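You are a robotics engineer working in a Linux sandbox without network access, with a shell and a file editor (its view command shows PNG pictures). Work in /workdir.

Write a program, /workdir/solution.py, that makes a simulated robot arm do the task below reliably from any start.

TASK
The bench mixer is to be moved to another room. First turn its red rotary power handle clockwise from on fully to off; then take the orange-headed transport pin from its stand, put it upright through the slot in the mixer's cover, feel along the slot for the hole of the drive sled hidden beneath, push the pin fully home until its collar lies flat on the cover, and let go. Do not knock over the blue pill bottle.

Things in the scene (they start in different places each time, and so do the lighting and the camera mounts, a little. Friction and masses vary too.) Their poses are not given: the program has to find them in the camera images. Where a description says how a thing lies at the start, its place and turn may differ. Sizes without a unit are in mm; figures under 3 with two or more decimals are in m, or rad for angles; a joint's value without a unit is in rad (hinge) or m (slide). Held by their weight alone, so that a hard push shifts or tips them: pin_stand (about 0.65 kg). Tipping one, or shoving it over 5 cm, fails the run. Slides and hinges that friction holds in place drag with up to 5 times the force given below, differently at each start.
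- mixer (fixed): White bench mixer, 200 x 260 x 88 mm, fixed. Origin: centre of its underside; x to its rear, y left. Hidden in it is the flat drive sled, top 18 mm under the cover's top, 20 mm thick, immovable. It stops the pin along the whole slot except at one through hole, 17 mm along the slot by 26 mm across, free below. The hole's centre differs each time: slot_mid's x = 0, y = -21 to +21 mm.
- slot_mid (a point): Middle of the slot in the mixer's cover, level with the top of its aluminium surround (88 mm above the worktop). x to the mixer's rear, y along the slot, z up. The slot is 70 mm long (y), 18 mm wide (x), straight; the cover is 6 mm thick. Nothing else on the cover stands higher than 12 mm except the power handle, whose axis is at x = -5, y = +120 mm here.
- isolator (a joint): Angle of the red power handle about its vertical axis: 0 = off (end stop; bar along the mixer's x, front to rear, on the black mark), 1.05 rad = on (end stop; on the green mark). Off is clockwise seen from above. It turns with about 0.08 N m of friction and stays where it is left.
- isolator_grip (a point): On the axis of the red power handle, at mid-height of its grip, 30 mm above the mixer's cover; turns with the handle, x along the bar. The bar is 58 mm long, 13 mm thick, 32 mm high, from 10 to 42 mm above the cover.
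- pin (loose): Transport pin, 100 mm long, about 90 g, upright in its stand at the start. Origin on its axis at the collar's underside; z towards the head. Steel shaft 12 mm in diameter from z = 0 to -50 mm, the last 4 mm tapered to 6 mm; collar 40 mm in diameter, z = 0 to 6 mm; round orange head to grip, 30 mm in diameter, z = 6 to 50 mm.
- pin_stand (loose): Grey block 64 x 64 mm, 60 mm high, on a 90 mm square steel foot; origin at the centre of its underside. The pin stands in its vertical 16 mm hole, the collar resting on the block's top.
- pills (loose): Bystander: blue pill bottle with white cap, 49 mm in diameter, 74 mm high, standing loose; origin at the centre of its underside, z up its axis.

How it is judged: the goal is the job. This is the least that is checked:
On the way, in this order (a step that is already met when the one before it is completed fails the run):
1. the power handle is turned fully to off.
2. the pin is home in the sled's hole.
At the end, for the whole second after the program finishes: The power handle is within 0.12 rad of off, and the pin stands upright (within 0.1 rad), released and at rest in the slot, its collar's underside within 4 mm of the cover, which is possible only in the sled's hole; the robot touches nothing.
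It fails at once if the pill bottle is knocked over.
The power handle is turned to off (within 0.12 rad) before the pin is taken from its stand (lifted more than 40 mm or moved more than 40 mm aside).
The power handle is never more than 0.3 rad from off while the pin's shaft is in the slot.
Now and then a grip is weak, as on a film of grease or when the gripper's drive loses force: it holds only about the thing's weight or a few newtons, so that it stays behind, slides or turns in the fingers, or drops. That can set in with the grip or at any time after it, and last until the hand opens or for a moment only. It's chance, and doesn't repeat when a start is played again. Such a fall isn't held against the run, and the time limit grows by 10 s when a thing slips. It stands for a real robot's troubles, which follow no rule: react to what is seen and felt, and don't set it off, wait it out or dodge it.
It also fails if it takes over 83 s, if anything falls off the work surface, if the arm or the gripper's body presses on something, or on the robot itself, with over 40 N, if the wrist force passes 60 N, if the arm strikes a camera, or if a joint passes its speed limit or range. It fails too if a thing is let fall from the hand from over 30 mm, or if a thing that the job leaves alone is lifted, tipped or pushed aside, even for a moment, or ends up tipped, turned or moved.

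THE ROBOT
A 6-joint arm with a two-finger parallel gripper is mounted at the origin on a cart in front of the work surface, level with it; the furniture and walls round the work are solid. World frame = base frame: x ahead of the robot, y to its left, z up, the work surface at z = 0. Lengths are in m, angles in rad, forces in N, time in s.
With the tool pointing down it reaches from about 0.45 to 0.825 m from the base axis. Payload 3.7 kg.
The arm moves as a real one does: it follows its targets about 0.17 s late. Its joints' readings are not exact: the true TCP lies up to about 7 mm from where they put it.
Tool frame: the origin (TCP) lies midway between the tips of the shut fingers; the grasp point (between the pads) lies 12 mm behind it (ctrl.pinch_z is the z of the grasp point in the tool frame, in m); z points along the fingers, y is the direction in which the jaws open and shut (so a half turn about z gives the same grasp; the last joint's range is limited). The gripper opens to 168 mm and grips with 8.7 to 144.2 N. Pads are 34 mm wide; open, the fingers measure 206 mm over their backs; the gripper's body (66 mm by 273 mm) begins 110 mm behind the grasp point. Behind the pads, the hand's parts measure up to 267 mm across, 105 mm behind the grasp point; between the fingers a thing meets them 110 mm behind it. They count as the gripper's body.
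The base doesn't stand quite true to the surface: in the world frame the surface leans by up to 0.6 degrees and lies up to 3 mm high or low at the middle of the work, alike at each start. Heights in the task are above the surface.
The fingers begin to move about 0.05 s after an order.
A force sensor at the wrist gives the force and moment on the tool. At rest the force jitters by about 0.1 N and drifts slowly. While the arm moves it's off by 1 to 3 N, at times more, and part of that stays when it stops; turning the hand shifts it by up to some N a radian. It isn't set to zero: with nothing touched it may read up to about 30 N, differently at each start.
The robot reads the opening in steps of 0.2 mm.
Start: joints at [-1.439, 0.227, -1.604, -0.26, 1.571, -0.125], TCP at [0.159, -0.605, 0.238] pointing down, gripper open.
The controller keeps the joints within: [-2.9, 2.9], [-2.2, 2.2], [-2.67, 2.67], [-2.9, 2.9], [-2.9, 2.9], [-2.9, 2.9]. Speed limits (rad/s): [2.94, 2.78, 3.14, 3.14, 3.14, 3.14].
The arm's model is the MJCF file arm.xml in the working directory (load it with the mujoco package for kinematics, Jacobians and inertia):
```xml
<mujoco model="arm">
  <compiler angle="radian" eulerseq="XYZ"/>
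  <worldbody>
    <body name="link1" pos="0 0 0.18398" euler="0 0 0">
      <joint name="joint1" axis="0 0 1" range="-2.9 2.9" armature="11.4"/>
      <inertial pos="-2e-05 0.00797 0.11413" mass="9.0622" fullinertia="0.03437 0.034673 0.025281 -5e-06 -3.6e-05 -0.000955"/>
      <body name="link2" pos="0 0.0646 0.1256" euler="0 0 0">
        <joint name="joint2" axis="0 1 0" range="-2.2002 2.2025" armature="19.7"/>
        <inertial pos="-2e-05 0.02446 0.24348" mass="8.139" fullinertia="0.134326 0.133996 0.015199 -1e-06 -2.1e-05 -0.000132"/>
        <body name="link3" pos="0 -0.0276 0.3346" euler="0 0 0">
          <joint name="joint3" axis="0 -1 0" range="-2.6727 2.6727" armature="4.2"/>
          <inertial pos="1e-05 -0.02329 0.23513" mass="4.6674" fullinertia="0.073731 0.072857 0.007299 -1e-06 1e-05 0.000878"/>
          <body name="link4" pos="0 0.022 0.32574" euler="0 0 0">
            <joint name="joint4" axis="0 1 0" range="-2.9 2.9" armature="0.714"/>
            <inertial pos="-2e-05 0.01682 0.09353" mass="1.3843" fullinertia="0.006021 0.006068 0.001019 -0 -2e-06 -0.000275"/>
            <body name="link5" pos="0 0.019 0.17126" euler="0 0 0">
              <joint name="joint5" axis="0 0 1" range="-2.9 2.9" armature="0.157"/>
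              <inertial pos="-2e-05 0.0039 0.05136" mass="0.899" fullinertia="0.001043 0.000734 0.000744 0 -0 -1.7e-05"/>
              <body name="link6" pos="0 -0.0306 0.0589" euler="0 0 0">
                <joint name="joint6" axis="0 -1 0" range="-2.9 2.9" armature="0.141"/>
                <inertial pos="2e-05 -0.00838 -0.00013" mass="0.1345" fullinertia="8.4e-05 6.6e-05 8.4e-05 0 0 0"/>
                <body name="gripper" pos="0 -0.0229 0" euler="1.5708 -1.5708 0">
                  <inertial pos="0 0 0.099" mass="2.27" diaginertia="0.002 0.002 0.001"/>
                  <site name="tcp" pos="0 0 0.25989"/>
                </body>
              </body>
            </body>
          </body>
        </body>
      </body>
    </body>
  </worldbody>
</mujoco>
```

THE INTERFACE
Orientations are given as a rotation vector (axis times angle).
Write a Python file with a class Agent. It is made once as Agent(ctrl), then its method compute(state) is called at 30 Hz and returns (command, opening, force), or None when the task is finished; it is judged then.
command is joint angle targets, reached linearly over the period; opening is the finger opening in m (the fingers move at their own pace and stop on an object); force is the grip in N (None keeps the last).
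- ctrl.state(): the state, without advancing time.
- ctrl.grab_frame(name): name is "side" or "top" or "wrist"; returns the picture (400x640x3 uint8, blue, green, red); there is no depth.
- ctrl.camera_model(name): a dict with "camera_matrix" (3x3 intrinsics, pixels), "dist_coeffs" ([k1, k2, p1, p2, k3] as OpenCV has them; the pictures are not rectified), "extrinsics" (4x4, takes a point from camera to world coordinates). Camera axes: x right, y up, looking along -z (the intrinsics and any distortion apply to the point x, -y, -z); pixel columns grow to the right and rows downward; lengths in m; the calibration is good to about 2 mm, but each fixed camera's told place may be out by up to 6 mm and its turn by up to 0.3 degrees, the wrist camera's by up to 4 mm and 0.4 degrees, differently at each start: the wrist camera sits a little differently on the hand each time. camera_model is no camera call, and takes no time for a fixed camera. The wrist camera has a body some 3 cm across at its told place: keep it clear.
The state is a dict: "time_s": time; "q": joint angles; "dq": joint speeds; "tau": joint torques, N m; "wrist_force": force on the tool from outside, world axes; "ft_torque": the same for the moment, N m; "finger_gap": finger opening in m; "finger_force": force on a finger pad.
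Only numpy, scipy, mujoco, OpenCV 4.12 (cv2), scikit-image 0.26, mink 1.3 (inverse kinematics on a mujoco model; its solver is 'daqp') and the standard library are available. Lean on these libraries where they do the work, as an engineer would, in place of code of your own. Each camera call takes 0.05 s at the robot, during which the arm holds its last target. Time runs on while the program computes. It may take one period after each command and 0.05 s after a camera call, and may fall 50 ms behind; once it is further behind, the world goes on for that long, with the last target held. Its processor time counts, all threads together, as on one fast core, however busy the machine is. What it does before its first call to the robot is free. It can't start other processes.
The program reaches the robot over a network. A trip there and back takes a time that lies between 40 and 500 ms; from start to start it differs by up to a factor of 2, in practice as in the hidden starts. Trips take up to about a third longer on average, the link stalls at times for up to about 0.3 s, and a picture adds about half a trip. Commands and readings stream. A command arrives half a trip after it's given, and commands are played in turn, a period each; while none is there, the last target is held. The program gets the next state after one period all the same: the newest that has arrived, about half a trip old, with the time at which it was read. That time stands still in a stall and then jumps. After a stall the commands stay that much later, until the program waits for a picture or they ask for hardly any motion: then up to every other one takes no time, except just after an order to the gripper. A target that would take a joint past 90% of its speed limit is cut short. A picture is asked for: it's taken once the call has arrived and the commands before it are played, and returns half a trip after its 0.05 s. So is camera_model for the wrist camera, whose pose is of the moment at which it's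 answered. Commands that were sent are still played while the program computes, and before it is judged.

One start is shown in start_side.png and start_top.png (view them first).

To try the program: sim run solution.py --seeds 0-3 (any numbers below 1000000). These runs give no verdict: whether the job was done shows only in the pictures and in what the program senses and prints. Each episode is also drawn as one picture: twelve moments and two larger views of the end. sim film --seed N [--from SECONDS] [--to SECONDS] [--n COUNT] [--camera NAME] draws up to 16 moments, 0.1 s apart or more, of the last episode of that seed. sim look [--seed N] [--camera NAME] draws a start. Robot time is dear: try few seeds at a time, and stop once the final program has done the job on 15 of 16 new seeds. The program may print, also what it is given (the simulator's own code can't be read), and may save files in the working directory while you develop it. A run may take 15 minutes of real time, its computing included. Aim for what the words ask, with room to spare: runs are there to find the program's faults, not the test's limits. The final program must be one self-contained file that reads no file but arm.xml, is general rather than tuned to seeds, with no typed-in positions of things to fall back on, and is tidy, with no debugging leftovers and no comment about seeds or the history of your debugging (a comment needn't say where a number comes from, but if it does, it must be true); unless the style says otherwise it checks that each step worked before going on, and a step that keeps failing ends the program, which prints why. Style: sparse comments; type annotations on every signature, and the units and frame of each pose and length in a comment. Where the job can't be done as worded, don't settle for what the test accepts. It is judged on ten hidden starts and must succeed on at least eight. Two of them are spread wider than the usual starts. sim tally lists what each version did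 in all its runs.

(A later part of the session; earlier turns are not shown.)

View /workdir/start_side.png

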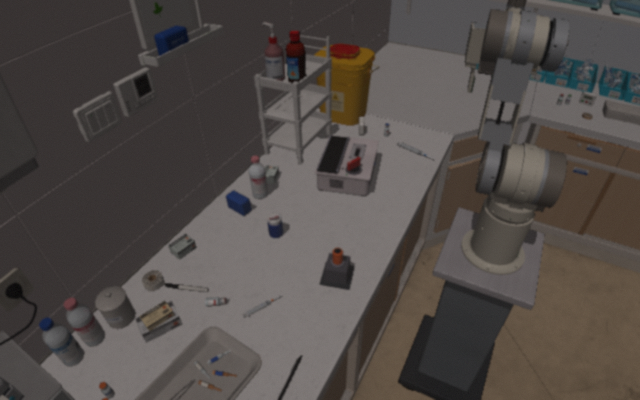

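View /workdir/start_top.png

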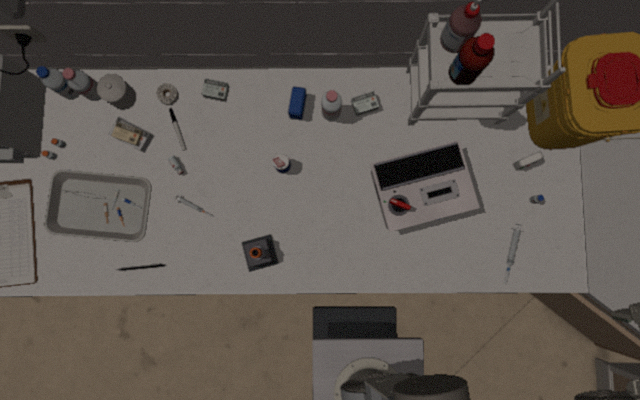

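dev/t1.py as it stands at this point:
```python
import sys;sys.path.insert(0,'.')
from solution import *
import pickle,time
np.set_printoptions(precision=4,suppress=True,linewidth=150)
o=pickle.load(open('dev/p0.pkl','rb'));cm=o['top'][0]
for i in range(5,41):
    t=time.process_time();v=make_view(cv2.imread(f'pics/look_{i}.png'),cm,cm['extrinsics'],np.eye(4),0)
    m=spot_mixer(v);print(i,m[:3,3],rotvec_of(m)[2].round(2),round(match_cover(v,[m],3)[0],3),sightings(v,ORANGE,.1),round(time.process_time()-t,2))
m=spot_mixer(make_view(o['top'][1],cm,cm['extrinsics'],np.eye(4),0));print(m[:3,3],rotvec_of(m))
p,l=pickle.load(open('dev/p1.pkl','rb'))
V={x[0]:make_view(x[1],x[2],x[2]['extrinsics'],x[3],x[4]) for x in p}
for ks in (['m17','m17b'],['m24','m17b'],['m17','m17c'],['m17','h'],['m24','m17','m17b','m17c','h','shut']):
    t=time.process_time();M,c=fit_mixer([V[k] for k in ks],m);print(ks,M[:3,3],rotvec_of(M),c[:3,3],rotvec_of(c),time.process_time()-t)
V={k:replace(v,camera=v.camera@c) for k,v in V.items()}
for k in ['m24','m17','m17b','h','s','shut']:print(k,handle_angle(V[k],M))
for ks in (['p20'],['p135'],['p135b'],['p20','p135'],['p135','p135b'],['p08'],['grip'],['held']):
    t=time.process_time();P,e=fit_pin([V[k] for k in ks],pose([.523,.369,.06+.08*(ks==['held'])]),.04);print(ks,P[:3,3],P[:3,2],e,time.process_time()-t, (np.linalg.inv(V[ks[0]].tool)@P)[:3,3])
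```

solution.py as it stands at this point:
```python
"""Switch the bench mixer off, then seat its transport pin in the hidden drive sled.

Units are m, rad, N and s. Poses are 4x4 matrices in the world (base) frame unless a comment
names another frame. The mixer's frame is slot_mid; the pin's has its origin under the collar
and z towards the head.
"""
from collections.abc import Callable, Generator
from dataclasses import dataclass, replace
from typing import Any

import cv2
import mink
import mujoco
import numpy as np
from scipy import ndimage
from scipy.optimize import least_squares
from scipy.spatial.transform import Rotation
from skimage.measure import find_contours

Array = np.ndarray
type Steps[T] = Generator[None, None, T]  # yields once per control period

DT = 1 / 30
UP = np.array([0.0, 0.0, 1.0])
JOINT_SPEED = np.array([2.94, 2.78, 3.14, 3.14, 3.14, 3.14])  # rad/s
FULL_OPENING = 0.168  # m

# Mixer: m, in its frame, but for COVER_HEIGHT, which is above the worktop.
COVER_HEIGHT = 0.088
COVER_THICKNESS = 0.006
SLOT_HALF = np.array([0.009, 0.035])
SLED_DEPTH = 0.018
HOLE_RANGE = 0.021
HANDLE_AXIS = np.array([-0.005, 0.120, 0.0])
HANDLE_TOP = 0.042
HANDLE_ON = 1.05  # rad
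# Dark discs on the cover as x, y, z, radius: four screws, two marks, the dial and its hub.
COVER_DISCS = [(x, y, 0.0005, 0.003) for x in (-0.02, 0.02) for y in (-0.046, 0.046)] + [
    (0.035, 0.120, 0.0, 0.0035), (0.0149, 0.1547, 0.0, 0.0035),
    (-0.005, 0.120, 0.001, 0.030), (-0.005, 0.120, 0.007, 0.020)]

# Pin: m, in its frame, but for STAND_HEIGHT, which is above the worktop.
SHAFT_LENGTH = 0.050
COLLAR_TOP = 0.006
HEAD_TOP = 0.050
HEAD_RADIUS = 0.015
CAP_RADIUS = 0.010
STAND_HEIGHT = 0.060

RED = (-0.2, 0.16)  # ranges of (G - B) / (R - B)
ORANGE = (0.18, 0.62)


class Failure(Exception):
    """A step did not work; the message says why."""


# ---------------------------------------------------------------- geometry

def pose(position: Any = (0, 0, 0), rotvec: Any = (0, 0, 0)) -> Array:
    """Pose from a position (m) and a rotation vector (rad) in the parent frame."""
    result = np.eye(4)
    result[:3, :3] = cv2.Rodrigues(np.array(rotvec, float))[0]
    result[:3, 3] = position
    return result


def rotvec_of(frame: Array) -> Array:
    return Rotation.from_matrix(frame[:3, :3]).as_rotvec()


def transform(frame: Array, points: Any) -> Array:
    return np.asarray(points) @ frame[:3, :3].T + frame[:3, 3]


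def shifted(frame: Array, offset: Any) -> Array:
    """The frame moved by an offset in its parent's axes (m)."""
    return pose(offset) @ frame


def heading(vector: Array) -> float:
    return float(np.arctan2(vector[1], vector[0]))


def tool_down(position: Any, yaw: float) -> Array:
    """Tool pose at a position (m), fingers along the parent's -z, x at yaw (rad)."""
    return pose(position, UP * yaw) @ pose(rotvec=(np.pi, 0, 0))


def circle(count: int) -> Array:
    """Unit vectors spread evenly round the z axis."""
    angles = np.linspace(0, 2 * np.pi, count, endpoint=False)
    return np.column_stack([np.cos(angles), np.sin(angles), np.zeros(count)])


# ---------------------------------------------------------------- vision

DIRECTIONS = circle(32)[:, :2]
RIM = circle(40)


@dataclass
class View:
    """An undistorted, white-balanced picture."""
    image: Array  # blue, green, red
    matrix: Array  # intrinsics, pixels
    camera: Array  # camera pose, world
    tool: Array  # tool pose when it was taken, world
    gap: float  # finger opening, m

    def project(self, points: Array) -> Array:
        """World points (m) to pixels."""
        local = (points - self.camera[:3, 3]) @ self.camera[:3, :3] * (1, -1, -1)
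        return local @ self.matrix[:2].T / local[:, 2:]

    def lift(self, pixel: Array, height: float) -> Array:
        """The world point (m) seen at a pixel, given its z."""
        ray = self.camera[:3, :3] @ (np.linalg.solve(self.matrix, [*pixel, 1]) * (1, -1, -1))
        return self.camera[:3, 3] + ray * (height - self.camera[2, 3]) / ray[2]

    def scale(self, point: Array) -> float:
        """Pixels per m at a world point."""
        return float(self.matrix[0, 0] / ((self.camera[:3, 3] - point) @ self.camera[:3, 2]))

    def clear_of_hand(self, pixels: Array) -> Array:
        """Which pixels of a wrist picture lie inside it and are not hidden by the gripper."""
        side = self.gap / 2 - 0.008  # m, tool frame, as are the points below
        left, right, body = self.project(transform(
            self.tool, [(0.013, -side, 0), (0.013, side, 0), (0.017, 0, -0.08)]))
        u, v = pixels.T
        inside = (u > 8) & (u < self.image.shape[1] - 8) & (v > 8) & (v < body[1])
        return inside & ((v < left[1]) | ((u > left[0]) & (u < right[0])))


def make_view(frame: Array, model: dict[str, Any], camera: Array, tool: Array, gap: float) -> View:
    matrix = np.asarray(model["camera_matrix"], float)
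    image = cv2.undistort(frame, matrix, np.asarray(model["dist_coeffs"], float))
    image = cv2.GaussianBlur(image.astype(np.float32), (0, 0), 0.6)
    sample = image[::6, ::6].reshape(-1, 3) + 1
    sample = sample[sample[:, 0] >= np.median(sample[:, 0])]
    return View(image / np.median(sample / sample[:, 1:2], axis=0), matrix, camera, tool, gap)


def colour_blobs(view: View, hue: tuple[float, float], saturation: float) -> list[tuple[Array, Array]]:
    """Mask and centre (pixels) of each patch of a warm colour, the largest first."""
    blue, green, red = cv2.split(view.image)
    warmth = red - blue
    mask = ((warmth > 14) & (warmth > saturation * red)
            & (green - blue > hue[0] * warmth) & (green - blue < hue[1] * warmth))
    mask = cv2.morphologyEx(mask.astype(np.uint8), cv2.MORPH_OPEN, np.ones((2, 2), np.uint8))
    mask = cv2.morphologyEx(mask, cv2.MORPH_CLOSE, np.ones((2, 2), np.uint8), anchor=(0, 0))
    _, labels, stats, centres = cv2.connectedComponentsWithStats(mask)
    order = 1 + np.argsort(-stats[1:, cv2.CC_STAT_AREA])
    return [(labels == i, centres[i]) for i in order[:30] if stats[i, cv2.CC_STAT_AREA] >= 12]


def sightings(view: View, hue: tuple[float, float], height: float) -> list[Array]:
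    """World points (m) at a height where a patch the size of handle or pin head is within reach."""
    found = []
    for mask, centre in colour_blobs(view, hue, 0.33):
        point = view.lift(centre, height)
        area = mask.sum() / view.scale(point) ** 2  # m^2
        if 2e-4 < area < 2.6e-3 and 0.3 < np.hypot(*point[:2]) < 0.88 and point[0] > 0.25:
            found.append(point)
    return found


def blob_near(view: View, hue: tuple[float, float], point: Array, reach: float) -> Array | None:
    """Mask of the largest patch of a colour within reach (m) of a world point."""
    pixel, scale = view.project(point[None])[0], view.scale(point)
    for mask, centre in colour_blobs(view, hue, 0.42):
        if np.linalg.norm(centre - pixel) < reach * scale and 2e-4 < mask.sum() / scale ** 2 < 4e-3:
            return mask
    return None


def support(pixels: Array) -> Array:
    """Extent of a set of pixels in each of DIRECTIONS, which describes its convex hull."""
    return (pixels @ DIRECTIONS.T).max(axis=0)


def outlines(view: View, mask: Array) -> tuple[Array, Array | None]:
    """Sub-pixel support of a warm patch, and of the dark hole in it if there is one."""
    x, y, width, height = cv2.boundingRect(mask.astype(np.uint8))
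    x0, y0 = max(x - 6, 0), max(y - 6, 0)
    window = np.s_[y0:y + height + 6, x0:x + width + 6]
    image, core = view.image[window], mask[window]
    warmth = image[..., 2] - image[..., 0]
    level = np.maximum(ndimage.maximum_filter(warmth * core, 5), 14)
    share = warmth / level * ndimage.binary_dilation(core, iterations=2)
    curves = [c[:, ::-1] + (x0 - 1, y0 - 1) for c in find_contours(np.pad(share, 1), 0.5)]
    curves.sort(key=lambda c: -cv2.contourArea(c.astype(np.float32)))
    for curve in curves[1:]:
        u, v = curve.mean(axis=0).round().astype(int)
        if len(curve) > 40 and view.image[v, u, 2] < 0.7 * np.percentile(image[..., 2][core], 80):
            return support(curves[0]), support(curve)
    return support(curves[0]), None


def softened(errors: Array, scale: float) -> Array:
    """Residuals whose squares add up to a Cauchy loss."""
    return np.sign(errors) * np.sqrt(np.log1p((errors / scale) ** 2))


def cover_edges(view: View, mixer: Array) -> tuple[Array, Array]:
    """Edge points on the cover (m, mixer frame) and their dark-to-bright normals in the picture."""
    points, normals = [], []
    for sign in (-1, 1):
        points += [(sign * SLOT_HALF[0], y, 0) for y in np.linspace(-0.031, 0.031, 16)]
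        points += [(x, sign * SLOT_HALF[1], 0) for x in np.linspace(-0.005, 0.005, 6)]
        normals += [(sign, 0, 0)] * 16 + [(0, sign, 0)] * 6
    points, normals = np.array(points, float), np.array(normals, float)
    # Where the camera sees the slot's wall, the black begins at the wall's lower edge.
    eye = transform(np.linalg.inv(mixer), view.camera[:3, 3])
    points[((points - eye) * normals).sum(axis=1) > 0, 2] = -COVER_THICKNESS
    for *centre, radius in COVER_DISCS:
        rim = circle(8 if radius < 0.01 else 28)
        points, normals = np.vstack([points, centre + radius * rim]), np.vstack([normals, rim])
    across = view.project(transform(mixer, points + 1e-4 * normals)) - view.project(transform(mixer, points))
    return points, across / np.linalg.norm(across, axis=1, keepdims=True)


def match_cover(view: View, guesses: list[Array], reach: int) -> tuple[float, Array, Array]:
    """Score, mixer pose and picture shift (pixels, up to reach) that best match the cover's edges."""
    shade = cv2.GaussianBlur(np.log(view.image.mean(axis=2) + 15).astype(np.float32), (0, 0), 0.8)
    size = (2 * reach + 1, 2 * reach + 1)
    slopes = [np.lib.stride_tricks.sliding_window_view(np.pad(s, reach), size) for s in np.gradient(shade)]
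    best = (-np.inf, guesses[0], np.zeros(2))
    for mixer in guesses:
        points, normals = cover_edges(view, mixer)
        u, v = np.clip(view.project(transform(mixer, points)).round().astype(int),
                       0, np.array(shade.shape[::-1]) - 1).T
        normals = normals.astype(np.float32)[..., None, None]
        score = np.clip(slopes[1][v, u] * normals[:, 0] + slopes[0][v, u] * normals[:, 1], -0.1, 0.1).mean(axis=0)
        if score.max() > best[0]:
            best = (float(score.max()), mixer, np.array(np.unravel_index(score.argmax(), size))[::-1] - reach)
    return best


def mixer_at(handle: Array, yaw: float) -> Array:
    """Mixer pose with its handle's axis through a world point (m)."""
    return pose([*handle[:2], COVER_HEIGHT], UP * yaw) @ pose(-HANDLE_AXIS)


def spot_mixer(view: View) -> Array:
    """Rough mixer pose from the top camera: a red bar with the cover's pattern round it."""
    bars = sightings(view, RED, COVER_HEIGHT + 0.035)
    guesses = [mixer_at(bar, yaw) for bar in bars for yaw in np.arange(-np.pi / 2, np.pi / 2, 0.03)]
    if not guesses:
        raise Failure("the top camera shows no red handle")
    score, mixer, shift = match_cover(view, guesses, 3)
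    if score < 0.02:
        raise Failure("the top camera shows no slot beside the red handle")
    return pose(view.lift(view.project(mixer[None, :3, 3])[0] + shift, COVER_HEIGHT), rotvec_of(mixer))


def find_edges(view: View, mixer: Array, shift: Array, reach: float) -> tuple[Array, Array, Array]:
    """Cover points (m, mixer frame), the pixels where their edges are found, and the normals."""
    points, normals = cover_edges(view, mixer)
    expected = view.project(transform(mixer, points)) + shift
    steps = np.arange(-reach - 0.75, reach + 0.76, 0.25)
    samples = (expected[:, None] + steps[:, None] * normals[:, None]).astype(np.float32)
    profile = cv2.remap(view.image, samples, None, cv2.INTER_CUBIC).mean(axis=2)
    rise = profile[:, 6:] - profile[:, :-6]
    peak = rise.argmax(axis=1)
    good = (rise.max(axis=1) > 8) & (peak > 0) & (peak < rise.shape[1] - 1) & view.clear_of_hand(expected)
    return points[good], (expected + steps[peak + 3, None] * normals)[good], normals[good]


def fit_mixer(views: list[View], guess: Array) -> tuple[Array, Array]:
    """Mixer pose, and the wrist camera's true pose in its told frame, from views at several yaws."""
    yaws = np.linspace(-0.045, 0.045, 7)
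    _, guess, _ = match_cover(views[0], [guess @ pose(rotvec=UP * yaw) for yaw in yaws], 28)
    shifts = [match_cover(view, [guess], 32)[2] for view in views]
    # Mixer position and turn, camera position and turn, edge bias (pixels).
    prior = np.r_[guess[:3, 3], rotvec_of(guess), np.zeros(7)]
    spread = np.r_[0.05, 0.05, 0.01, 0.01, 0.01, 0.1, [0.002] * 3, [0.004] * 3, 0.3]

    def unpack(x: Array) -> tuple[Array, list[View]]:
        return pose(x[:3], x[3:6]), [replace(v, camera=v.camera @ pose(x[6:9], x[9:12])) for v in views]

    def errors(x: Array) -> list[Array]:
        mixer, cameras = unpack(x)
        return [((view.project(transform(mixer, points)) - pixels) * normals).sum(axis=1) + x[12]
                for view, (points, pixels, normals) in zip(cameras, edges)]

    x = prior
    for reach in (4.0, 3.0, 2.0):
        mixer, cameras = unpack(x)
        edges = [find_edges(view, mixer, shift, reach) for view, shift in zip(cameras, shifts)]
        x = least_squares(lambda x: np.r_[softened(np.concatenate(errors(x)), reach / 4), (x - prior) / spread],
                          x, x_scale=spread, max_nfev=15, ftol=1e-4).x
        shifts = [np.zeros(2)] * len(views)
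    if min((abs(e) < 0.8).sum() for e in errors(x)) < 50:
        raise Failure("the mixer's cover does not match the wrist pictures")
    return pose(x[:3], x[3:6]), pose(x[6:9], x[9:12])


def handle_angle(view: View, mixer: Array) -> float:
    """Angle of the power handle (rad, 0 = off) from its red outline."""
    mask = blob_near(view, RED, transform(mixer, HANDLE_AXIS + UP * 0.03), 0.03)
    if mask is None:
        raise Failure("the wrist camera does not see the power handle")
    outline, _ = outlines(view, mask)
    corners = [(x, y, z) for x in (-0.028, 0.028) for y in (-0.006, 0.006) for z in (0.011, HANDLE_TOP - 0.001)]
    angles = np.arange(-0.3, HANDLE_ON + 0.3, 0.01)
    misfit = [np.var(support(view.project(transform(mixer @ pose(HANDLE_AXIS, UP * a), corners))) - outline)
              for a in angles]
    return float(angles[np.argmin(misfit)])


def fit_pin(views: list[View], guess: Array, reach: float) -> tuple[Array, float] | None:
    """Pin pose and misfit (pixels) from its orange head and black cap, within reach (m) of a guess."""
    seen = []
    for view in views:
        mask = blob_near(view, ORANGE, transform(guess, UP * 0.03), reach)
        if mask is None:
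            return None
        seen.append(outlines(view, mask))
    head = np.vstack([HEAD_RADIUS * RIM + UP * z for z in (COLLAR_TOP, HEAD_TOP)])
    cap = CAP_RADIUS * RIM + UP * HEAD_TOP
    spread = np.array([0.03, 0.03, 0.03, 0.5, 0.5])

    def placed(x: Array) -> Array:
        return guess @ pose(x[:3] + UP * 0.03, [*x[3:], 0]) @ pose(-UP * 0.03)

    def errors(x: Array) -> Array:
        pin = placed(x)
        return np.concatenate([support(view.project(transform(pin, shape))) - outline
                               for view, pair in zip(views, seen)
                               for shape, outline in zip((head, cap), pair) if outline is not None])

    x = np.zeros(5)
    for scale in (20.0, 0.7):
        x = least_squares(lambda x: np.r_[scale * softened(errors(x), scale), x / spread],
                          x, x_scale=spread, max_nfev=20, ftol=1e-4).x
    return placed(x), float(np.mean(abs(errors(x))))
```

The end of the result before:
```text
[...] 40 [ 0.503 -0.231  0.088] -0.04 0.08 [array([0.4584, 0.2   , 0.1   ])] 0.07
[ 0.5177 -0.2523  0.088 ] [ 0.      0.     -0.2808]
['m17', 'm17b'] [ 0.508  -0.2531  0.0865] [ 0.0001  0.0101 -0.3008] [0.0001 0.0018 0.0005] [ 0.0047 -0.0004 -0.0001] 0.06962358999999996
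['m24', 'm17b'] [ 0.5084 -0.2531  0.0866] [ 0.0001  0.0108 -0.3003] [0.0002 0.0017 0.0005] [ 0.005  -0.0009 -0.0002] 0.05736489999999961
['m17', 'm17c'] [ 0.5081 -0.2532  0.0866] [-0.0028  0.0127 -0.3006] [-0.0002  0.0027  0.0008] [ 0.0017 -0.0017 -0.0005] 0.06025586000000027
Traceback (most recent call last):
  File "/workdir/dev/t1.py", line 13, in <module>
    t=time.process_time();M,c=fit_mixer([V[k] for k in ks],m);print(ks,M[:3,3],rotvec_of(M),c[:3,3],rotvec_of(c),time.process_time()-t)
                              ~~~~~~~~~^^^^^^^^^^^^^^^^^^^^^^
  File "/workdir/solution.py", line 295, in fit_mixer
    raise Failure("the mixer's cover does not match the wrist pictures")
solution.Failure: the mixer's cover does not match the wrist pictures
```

```bash
cd /workdir; python - <<'E'
s=open('solution.py').read()
a=s.index("def sightings");b=s.index("def blob_near")
s=s[:a]+'''def sightings(view: View, hue: tuple[float, float], height: float) -> list[Array]:
    """World points (m) at a height where a patch the size of handle or pin head lies, the most vivid first."""
    vividness = view.image[..., 2] - view.image[..., 1]
    found = []
    for mask, centre in colour_blobs(view, hue, 0.33):
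        point = view.lift(centre, height)
        area = mask.sum() / view.scale(point) ** 2  # m^2
        if 2e-4 < area < 2.6e-3 and 0.3 < np.hypot(*point[:2]) < 0.85 and point[0] > 0.28:
            found.append((float(vividness[mask].mean()), point))
    return [point for _, point in sorted(found, key=lambda item: -item[0])]


'''+s[b:]
open('solution.py','w').write(s)
E
sed -i "s/\['m17','h'\],//; s/'m17c','h','shut'/'m17c','shut'/" dev/t1.py; OMP_NUM_THREADS=1 python dev/t1.py | grep -E "^(8|12|39) |^[^0-9]"
```

```text
8 [ 0.5867 -0.0005  0.088 ] -0.22 0.084 [array([0.4906, 0.3166, 0.1   ]), array([ 0.286 , -0.4744,  0.1   ])] 0.08
12 [ 0.5765 -0.114   0.088 ] 0.2 0.08 [array([0.4081, 0.3315, 0.1   ]), array([ 0.2891, -0.5782,  0.1   ])] 0.08
39 [ 0.4658 -0.1256  0.088 ] 0.26 0.081 [array([0.5955, 0.29  , 0.1   ])] 0.08
[ 0.5177 -0.2523  0.088 ] [ 0.      0.     -0.2808]
['m17', 'm17b'] [ 0.508  -0.2531  0.0865] [ 0.0001  0.0101 -0.3008] [0.0001 0.0018 0.0005] [ 0.0047 -0.0004 -0.0001] 0.07957805999999978
['m24', 'm17b'] [ 0.5084 -0.2531  0.0866] [ 0.0001  0.0108 -0.3003] [0.0002 0.0017 0.0005] [ 0.005  -0.0009 -0.0002] 0.06696871999999976
['m17', 'm17c'] [ 0.5081 -0.2532  0.0866] [-0.0028  0.0127 -0.3006] [-0.0002  0.0027  0.0008] [ 0.0017 -0.0017 -0.0005] 0.06378900999999981
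['m24', 'm17', 'm17b', 'm17c', 'shut'] [ 0.5086 -0.2532  0.087 ] [-0.0048  0.0188 -0.2936] [-0.0018  0.0024  0.0006] [ 0.0026 -0.0065  0.0054] 0.1422015000000001
m24 0.900000000000001
m17 0.900000000000001
m17b 0.900000000000001
h 0.900000000000001
s 0.910000000000001
shut 0.910000000000001
['p20'] [0.5138 0.366  0.0442] [0.0105 0.0071 0.9999] 0.30017460551002695 0.013292120000000018 [-0.0083  0.005   0.1558]
['p135'] [0.5146 0.3658 0.0502] [0.0157 0.0054 0.9999] 0.4435599341302805 0.01798454000000005 [-0.0074  0.0051  0.0849]
['p135b'] [0.5164 0.3617 0.0495] [0.0159 0.0185 0.9997] 0.4688813310832255 0.015856010000000254 [-0.0088 -0.0039  0.0855]
['p20', 'p135'] [0.5144 0.3659 0.0483] [0.0165 0.0055 0.9998] 0.4450298347844474 0.022581930000000305 [-0.0077  0.005   0.1517]
['p135', 'p135b'] [0.5169 0.3641 0.058 ] [0.0267 0.0281 0.9992] 0.8003462299520544 0.02438972000000028 [-0.0048  0.0062  0.0771]
['p08'] [0.5168 0.3623 0.0535] [0.0147 0.0224 0.9996] 0.5769344876350295 0.015756670000000028 [-0.0081 -0.0037  0.0266]
['grip'] [0.5202 0.3613 0.0537] [0.0162 0.021  0.9996] 0.577896107539875 0.01533684000000024 [-0.0081 -0.0001  0.0264]
['held'] [0.5201 0.3612 0.1337] [0.0174 0.0221 0.9996] 0.5802964115705456 0.015639240000000054 [-0.008  -0.0001  0.0263]
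```

```bash
cd /workdir; cat >> dev/t1.py <<'E'
ks=['p20','p135','p135b','p08']
seen=[outlines(V[k],blob_near(V[k],ORANGE,np.array([.517,.364,.09]),.04)) for k in ks]
def er(x):
    P=pose(x[:3],[*x[3:5],0]);head=np.vstack([x[5]*RIM+UP*x[6],x[7]*RIM+UP*.05]);cap=x[8]*RIM+UP*x[9]
    return np.array([[support(V[k].project(transform(P,s)))-o for s,o in zip((head,cap),pr)] for k,pr in zip(ks,seen)])
x0=np.r_[.517,.364,.058,0,0,.015,.006,.015,.01,.05]
r=least_squares(lambda x:np.r_[er(x).ravel(),x[3:5]*100],x0,x_scale=.001);print('F',r.x*1e3);print(er(r.x).round(1).reshape(8,32))
x=r.x.copy();x[5:]=x0[5:];print(er(x).round(1).reshape(8,32))
E
OMP_NUM_THREADS=1 python dev/t1.py | sed -n '/^F/,$p'
```

```text
F [517.9589 365.064   55.5726  -6.8806   6.6178  14.4535  11.4207  14.6285   9.8667  52.9256]
[[-0.3  0.1  0.2  0.2  0.1  0.   0.1  0.   0.2  0.   0.2 -0.1  0.2  0.2  0.2  0.3 -0.   0.2  0.1  0.2  0.2  0.2  0.2  0.1  0.3  0.1  0.2  0.1  0.
   0.  -0.2 -0.2]
 [ 0.2  0.1  0.1  0.1 -0.1 -0.2 -0.2 -0.2 -0.2 -0.1 -0.2 -0.1  0.1  0.   0.1  0.2  0.4  0.3  0.4  0.3  0.4  0.5  0.4  0.3  0.2  0.4  0.4  0.2  0.2
   0.2  0.2  0.1]
 [-0.4 -0.   0.2  0.2  0.2 -0.2  0.2  0.1  0.3 -0.   0.4 -0.   0.2  0.1  0.1  0.1 -0.2  0.1 -0.   0.1  0.1  0.   0.1 -0.1  0.3  0.   0.  -0.1  0.1
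  -0.  -0.3 -0.2]
 [ 0.1 -0.1 -0.  -0.2 -0.3 -0.1 -0.3 -0.3 -0.3 -0.2 -0.2 -0.2 -0.1  0.  -0.   0.2  0.2  0.3  0.3  0.4  0.2  0.1  0.3  0.3  0.1  0.2  0.2  0.1  0.3
   0.2  0.2  0.1]
 [-0.2 -0.3  0.  -0.2 -0.  -0.   0.   0.1 -0.1  0.1  0.1  0.1 -0.2  0.2 -0.   0.   0.2  0.2  0.3 -0.   0.1 -0.1 -0.1  0.  -0.1  0.2  0.1  0.4  0.1
   0.3  0.2  0.2]
 [-0.   0.  -0.1  0.   0.1  0.1 -0.1 -0.   0.1  0.   0.   0.   0.1  0.2  0.2  0.2 -0.1 -0.9 -1.2 -0.9 -0.1  0.2  0.1  0.   0.   0.  -0.   0.  -0.
  -0.8 -0.9 -0.5]
 [-0.2 -0.4 -0.  -0.1  0.  -0.1 -0.4 -0.3 -0.5 -0.2 -0.3  0.2  0.   0.4 -0.1  0.1  0.  -0.4 -0.2 -0.3  0.  -0.3 -0.2 -0.2 -0.3 -0.1 -0.2  0.3 -0.1
  -0.1 -0.5 -0.4]
 [-0.1 -0.1 -0.2 -0.1  0.  -0.  -0.   0.1  0.1  0.1  0.1  0.2 -0.   0.2  0.3  0.2  0.4  0.2  0.1  0.1 -0.1  0.  -0.1 -0.3 -0.4 -0.4 -0.3 -0.3 -0.2
  -0.3 -0.3 -0. ]]
[[ 0.2  0.6  0.7  0.6  0.6  0.5  0.6  0.5  0.7  0.5  0.7  0.4  0.7  0.6  0.7  0.7  0.4  0.8  1.1  1.4  1.6  1.8  2.   2.   2.2  1.9  2.   1.7  1.5
   1.2  0.8  0.5]
 [ 0.2 -0.  -0.3 -0.5 -0.8 -1.  -1.  -1.1 -1.1 -1.1 -1.  -0.9 -0.6 -0.5 -0.2  0.1  0.4  0.6  0.8  1.   1.2  1.4  1.4  1.4  1.3  1.4  1.4  1.1  1.
   0.9  0.7  0.4]
 [ 0.2  0.5  0.8  0.7  0.7  0.4  0.7  0.6  0.8  0.5  0.9  0.5  0.8  0.7  0.7  0.7  0.4  1.   1.2  1.7  2.   2.3  2.5  2.5  2.9  2.6  2.5  2.2  2.
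   1.6  1.   0.6]
 [ 0.1 -0.3 -0.6 -1.  -1.4 -1.4 -1.7 -1.8 -1.8 -1.7 -1.6 -1.4 -1.2 -0.8 -0.6 -0.1  0.2  0.7  0.9  1.3  1.4  1.5  1.9  1.9  1.8  1.8  1.7  1.5  1.4
   1.1  0.8  0.4]
 [ 0.4  0.3  0.6  0.4  0.5  0.5  0.6  0.7  0.5  0.7  0.6  0.7  0.3  0.7  0.6  0.6  0.8  0.8  1.4  1.5  2.   2.1  2.3  2.6  2.5  2.7  2.6  2.7  2.2
   2.   1.6  1.1]
 [ 0.1 -0.2 -0.6 -0.7 -0.9 -1.2 -1.5 -1.5 -1.5 -1.5 -1.4 -1.3 -1.  -0.7 -0.4 -0.1 -0.1 -0.6 -0.6 -0.1  1.   1.5  1.6  1.6  1.7  1.6  1.5  1.4  1.2
   0.2 -0.2 -0. ]
 [ 0.5  0.4  0.7  0.6  0.7  0.6  0.3  0.4  0.2  0.4  0.4  0.9  0.7  1.1  0.6  0.8  0.8  0.4  1.3  1.8  2.6  2.7  3.1  3.4  3.3  3.5  3.2  3.5  2.7
   2.3  1.3  0.8]
 [ 0.  -0.5 -1.  -1.4 -1.6 -2.  -2.3 -2.3 -2.4 -2.4 -2.2 -1.9 -1.9 -1.2 -0.8 -0.4  0.2  0.6  0.9  1.4  1.6  2.   2.2  2.2  2.2  2.1  2.   1.9  1.6
   1.2  0.8  0.6]]
```

```bash
cd /workdir; python - <<'E'
s=open('solution.py').read()
s=s.replace('''COLLAR_TOP = 0.006
HEAD_TOP = 0.050
HEAD_RADIUS = 0.015
CAP_RADIUS = 0.010
''','''HEAD_RINGS = [(0.01455, 0.0085), (0.01455, 0.0472)]  # radius and z of the orange outline's ends
CAP_RING = (0.00987, 0.0502)  # radius and z of the black cap
PIN_GRIP_Z = 0.012  # where the fingertips go
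''').replace("HEAD_RADIUS * RIM + UP * z for z in (COLLAR_TOP, HEAD_TOP)","radius * RIM + UP * z for radius, z in HEAD_RINGS").replace("CAP_RADIUS * RIM + UP * HEAD_TOP","CAP_RING[0] * RIM + UP * CAP_RING[1]")
s+='''

# ---------------------------------------------------------------- arm

def between(start: Array, goal: Array, share: float) -> Array:
    """A pose part of the way from start to goal, swinging round the base rather than past it."""
    ends = [(np.hypot(*p[:2]), heading(p), p[2]) for p in (start[:3, 3], goal[:3, 3])]
    radius, bearing, z = np.average(ends, axis=0, weights=(1 - share, share))
    result = start @ pose(rotvec=share * rotvec_of(np.linalg.inv(start) @ goal))
    result[:3, 3] = radius * np.cos(bearing), radius * np.sin(bearing), z
    return result


def smooth(share: float) -> float:
    return (1 - np.cos(np.pi * min(share, 1.0))) / 2


def beyond(value: Array, dead_band: float) -> Array:
    return value - np.clip(value, -dead_band, dead_band)


class Arm:
    """Holds the current command and offers guarded moves and pictures."""

    def __init__(self, ctrl: Any) -> None:
        self.ctrl = ctrl
        model = mujoco.MjModel.from_xml_path("arm.xml")
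        self.limits = model.jnt_range[:, 1] - 0.06  # rad
        self.config = mink.Configuration(model)
        self.task = mink.FrameTask("tcp", "site", position_cost=1.0, orientation_cost=0.3)
        self.state = ctrl.state()
        self.stale = 0  # periods since a new state arrived
        self.q = np.array(self.state["q"])
        self.target = self.forward(self.q)
        self.opening, self.grip = FULL_OPENING, 20.0
        self.models = {name: ctrl.camera_model(name) for name in ("top", "side", "wrist")}
        self.mount = np.linalg.inv(self.target) @ self.models["wrist"]["extrinsics"]  # tool frame

    def update(self, state: dict[str, Any]) -> None:
        self.stale = self.stale + 1 if state["time_s"] == self.state["time_s"] else 0
        self.state = state

    @property
    def tool(self) -> Array:
        return self.forward(self.state["q"])

    @property
    def gap(self) -> float:
        return float(self.state["finger_gap"])

    @property
    def force(self) -> Array:
        """Wrist force (N, world axes), not zeroed."""
        return np.array(self.state["wrist_force"])

    def forward(self, q: Array) -> Array:
        self.config.update(q)
        return self.config.get_transform_frame_to_world("tcp", "site").as_matrix()

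    def solve(self, target: Array, q: Array) -> Array:
        """Joint angles near q for a tool pose."""
        self.config.update(q)
        self.task.set_target(mink.SE3.from_matrix(target))
        for _ in range(25):
            step = mink.solve_ik(self.config, [self.task], 1.0, "daqp", damping=1e-6, limits=[])
            self.config.integrate_inplace(step / max(1.0, abs(step).max() / 0.3), 1.0)
            if abs(step).max() < 1e-3:
                if (abs(self.config.q) < self.limits).all():
                    return self.config.q
                break
        raise Failure(f"the tool cannot reach {target[:3, 3].round(3)}")

    def trace(self, start: Array, goal: Array, q: Array) -> Array:
        """Joint angles at even steps along a move that starts at q."""
        path = [q]
        for share in np.linspace(0, 1, 7)[1:]:
            path.append(self.solve(between(start, goal, share), path[-1]))
        return np.array(path)

    def command(self, target: Array) -> None:
        self.q, self.target = self.solve(target, self.q), target

    def wait(self, seconds: float) -> Steps[None]:
        for _ in range(round(seconds / DT)):
            yield

    def settle(self, speed: float = 0.012) -> Steps[None]:
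        """Wait until the arm has come to rest (joint speed in rad/s) near its target."""
        for _ in range(45):
            yield
            if abs(self.state["dq"]).max() < speed and abs(self.state["q"] - self.q).max() < 0.004:
                return

    def zero(self) -> Steps[Array]:
        """The mean force (N) over a moment at rest."""
        readings = []
        for _ in range(5):
            yield
            readings.append(self.force)
        return np.mean(readings, axis=0)

    def move(self, goal: Array, speed: float = 0.4, limit: float = 18.0,
             stop: Callable[[], bool] | None = None) -> Steps[bool]:
        """Move at up to speed (m/s). False if cut short by stop() or by a force over limit (N)."""
        start, rest = self.target, self.force
        rates = abs(np.diff(self.trace(start, goal, self.q), axis=0)) * 6 / JOINT_SPEED
        distance = np.linalg.norm(goal[:3, 3] - start[:3, 3])
        duration = max(np.pi / 2 * max(distance / speed, rates.max() / 0.6), 2.2 * np.sqrt(distance), 0.2)
        share = 0.0
        while share < 1:
            if np.linalg.norm(self.force - rest) > limit:
                self.command(self.tool)
                return False
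            if stop is not None and stop():
                return False
            share += DT / duration
            self.command(between(start, goal, smooth(share)))
            yield
        return True

    def travel(self, goal: Array, speed: float = 0.4, limit: float = 18.0) -> Steps[None]:
        """A move that should touch nothing; if it does, the tool backs off."""
        start = self.target
        if not (yield from self.move(goal, speed, limit)):
            yield from self.move(between(self.target, start, min(
                1.0, 0.03 / max(np.linalg.norm(start[:3, 3] - self.target[:3, 3]), 1e-6))), limit=np.inf)
            raise Failure(f"the hand touched something on its way to {goal[:3, 3].round(3)}")

    def fingers(self, opening: float, grip: float) -> Steps[None]:
        """Order an opening (m) and a grip (N), and wait until the fingers arrive or press."""
        self.opening, self.grip = opening, grip
        closing = opening < self.gap
        for _ in range(40):
            yield
            if abs(self.gap - opening) < 0.002 or (closing and self.state["finger_force"] > 0.7 * grip):
                return

    def look(self, name: str = "wrist") -> Steps[View]:
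        if name == "wrist":
            yield from self.settle()
        frame = self.ctrl.grab_frame(name)
        self.state = self.ctrl.state()
        tool, model = self.tool, self.models[name]
        camera = tool @ self.mount if name == "wrist" else np.asarray(model["extrinsics"])
        return make_view(frame, model, camera, tool, self.gap)


# ---------------------------------------------------------------- task

class Agent:
    def __init__(self, ctrl: Any) -> None:
        self.arm = Arm(ctrl)
        self.mixer = np.eye(4)
        self.steps = self.job()

    def compute(self, state: dict[str, Any]) -> tuple[Array, float, float] | None:
        self.arm.update(state)
        try:
            next(self.steps)
        except StopIteration:
            return None
        except Failure as failure:
            print(f"Giving up: {failure}")
            return None
        return self.arm.q, self.arm.opening, self.arm.grip

    @property
    def yaw(self) -> float:
        return heading(self.mixer[:3, 0])

    def report(self, message: str) -> None:
        print(f"{self.arm.state['time_s']:5.1f} s  {message}")

    def job(self) -> Steps[None]:
        top = yield from self.arm.look("top")
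        self.mixer = spot_mixer(top)
        heads = sightings(top, ORANGE, STAND_HEIGHT + 0.04)
        if not heads:
            raise Failure("the top camera shows no pin")
        view = yield from self.survey_mixer()
        yield from self.switch_off(handle_angle(view, self.mixer))
        pin = yield from self.survey_pin(heads[0])
        held = yield from self.pick(pin)
        held = yield from self.carry(held)
        yield from self.seat(held)

    def survey_mixer(self) -> Steps[View]:
        """Measure the mixer and calibrate the wrist camera from two sides; returns the last view."""
        arm, views = self.arm, []
        for turn in (0.0, HANDLE_ON):
            above = self.mixer @ tool_down(HANDLE_AXIS / 2 + UP * (0.125 - 0.025 * turn), turn)
            yield from arm.travel(above @ pose((-0.02, 0, 0)), 0.6)
            views.append((yield from arm.look()))
        self.mixer, correction = fit_mixer(views, self.mixer)
        arm.mount = arm.mount @ correction
        return replace(views[-1], camera=views[-1].camera @ correction)

    def switch_off(self, angle: float) -> Steps[None]:
        arm = self.arm
        for _ in range(4):
            arm.opening = 0.05
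            yield from arm.travel(self.mixer @ tool_down(HANDLE_AXIS + UP * 0.06, angle))
            yield from arm.travel(self.mixer @ tool_down(HANDLE_AXIS + UP * 0.018, angle), 0.08, 12.0)
            yield from self.turn_handle(angle)
            yield from arm.fingers(0.05, 25.0)
            arm.opening = 0.07
            yield from arm.travel(shifted(arm.target, UP * 0.075))
            angle = handle_angle((yield from arm.look()), self.mixer)
            self.report(f"the handle stands at {angle:.2f} rad")
            if abs(angle) < 0.05:
                return
        raise Failure("the power handle does not turn to off")

    def turn_handle(self, angle: float) -> Steps[None]:
        """Grip the bar and turn it against its stop, yielding sideways so as not to bind."""
        arm = self.arm
        yield from arm.settle(0.03)
        rest = yield from arm.zero()
        yield from arm.fingers(0.0, 25.0)
        centre, end, ticks = HANDLE_AXIS + UP * 0.018, -0.04, round((0.5 + 1.1 * abs(angle)) / DT)
        for tick in range(1, ticks + 13):
            load = (arm.force - rest) @ self.mixer[:3, :3]
            if np.linalg.norm(load) > 35:
                break
            if not arm.stale:
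                centre = centre + np.clip(1e-4 * beyond(load, 3.0), -0.003, 0.003) * DT
            arm.command(self.mixer @ tool_down(centre, angle + (end - angle) * smooth(tick / ticks)))
            yield

    def survey_pin(self, head: Array) -> Steps[Array]:
        arm, views = self.arm, []
        arm.opening = 0.07
        yaw = self.yaw
        for offset in ((-0.06, 0, -0.09), (0, 0, -0.04)):
            yield from arm.travel(tool_down(head, yaw) @ pose(offset), 0.5)
            views.append((yield from arm.look()))
        pin, misfit = fit_pin(views, pose(head - UP * 0.04), 0.05)
        self.report(f"pin {pin[:3,3]} {pin[:3,2]} {misfit} top {head}")
        return pin

    def pick(self, pin: Array) -> Steps[Array]:
        arm = self.arm
        grasp = tool_down(transform(pin, UP * PIN_GRIP_Z), self.yaw)
        yield from arm.travel(shifted(grasp, UP * 0.05))
        yield from arm.travel(grasp, 0.1, 10.0)
        yield from arm.settle(0.03)
        yield from arm.fingers(0.0, 45.0)
        held = np.linalg.inv(grasp) @ pin
        yield from arm.travel(shifted(grasp, UP * 0.03), 0.1)
        return (yield from self.inspect(held))

    def inspect(self, held: Array) -> Steps[Array]:
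        view = yield from self.arm.look()
        pin, misfit = fit_pin([view], view.tool @ held, 0.04)
        held = np.linalg.inv(view.tool) @ pin
        self.report(f"held {held[:3,3]} {held[:3,2]} {misfit} {self.arm.gap}")
        return held

    def holding(self, held: Array, tip: Any) -> Array:
        """Tool pose that stands the held pin (tool frame) upright with its tip at a point (mixer frame)."""
        tool = tool_down((0, 0, 0), 0.0)
        tool[:3, :3] = Rotation.align_vectors(UP, tool[:3, :3] @ held[:3, 2])[0].as_matrix() @ tool[:3, :3]
        return self.mixer @ shifted(tool, tip - transform(tool @ held, -UP * SHAFT_LENGTH))

    def carry(self, held: Array) -> Steps[Array]:
        arm = self.arm
        goal = self.holding(held, (0, -HOLE_RANGE, HANDLE_TOP + 0.02))
        yield from arm.travel(shifted(arm.target, UP * (goal[2, 3] - arm.target[2, 3])), 0.25)
        yield from arm.travel(goal, 0.35)
        yield from arm.travel(self.holding(held, (0, -HOLE_RANGE, 0.015)))
        return (yield from self.inspect(held))

    def seat(self, held: Array) -> Steps[None]:
        arm = self.arm
        tip = np.array([0, -HOLE_RANGE, 0.004])
        yield from arm.travel(self.holding(held, tip))
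        yield from arm.settle(0.03)
        rest = yield from arm.zero()
        to_mixer = np.linalg.inv(self.mixer)
        for _ in range(600):
            load = (arm.force - rest) @ self.mixer[:3, :3]
            now = transform(to_mixer @ arm.tool @ held, -UP * SHAFT_LENGTH)
            self.dbg = (tip.copy(), now, load)
            if not arm.stale:
                near = -0.024 < tip[2] < -0.013 or tip[2] < -0.045
                velocity = np.zeros(3)
                velocity[:2] = np.clip(1e-4 * beyond(load[:2], 2.0), -0.003, 0.003)
                velocity[2] = np.clip(1.5e-4 * (load[2] - 7), -0.003, 0.004) if load[2] > 2 else (-0.003 if near else -0.012)
                if now[2] > -0.023 and load[2] > 2.5 and tip[1] < 0.024:
                    velocity[1] = 0.008
                tip += velocity * DT
            if now[2] < -0.044 and load[2] > 6:
                break
            arm.command(self.holding(held, tip))
            yield
        self.report(f"seated {now}")
        yield from arm.fingers(0.06, 25.0)
        yield from arm.travel(shifted(arm.target, UP * 0.07))
        view = yield from arm.look()
        pin, misfit = fit_pin([view], self.mixer @ pose((0, now[1], 0)), 0.04)
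        self.report(f"final {(to_mixer @ pin)[:3, 2:].T} {misfit}")
'''
open('solution.py','w').write(s)
E
cat > dev/wrap.txt <<'E'

import pickle as _pk, time as _tm, os as _os
np.set_printoptions(precision=4,suppress=True,linewidth=170)
_A=Agent
class Agent(_A):
    def __init__(s,ctrl):
        s._pics=[];s._log=[];s.dbg=None
        class C:
            def __getattr__(_,n): return getattr(ctrl,n)
            def grab_frame(_,n):
                f=ctrl.grab_frame(n);s._pics.append((n,f,ctrl.state(),s.arm.mount.copy()));return f
        super().__init__(C());s._id='%.0f'%(_tm.time()%1e6)
    def compute(s,st):
        s.hook(st)
        try: r=super().compute(st)
        except Exception:
            import traceback;traceback.print_exc();r=None
        s._log.append((st,s.arm.q.copy(),s.arm.opening,s.dbg));s.dbg=None
        if r is None or (st['time_s']>82 and len(s._log)%30==0):
            _pk.dump(dict(pics=s._pics,log=s._log,models=s.arm.models,mixer=s.mixer),open(f'dev/log_{s._id}.pkl','wb'));print('log',s._id,'mixer',s.mixer[:3,3],rotvec_of(s.mixer))
        return r
    def hook(s,st): pass
E
cat > dev/go.sh <<'E'
cd /workdir; cat solution.py dev/wrap.txt $2 > dev/run.py; sim run dev/run.py --seeds $1
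E
bash dev/go.sh 0
```

```text
seed 0: ran (37.4 s, 0.15 s of it while the program computed)
  peaks (forces smoothed over 0.04 s; joint_speed as a share of its limit): {'wrist_N': 10.87, 'joint_speed': 0.57}
  printed:
      9.6 s  the handle stands at 0.00 rad
     12.9 s  pin [0.5175 0.3655 0.0587] [ 0.0127 -0.002   0.9999] 0.3169774170334976 top [0.5234 0.3696 0.1   ]
     15.6 s  held [-0.      0.0004  0.0117] [ 0.0059 -0.0045 -1.    ] 0.15074714905377454 0.029336
     20.3 s  held [0.     0.0004 0.0115] [ 0.0058 -0.0045 -1.    ] 0.14721456264887567 0.029336
     34.5 s  seated [ 0.0005  0.0159 -0.048 ]
     36.1 s  final [[-0.0088  0.001   1.    ]
     [ 0.0004  0.016  -0.0004]] 0.10202690705493875
    log 214505 mixer [ 0.5079 -0.253   0.0865] [ 0.0046  0.0133 -0.3011]
seed 0 drawn, picture: /workdir/pics/film_3_0.png
1 run
```

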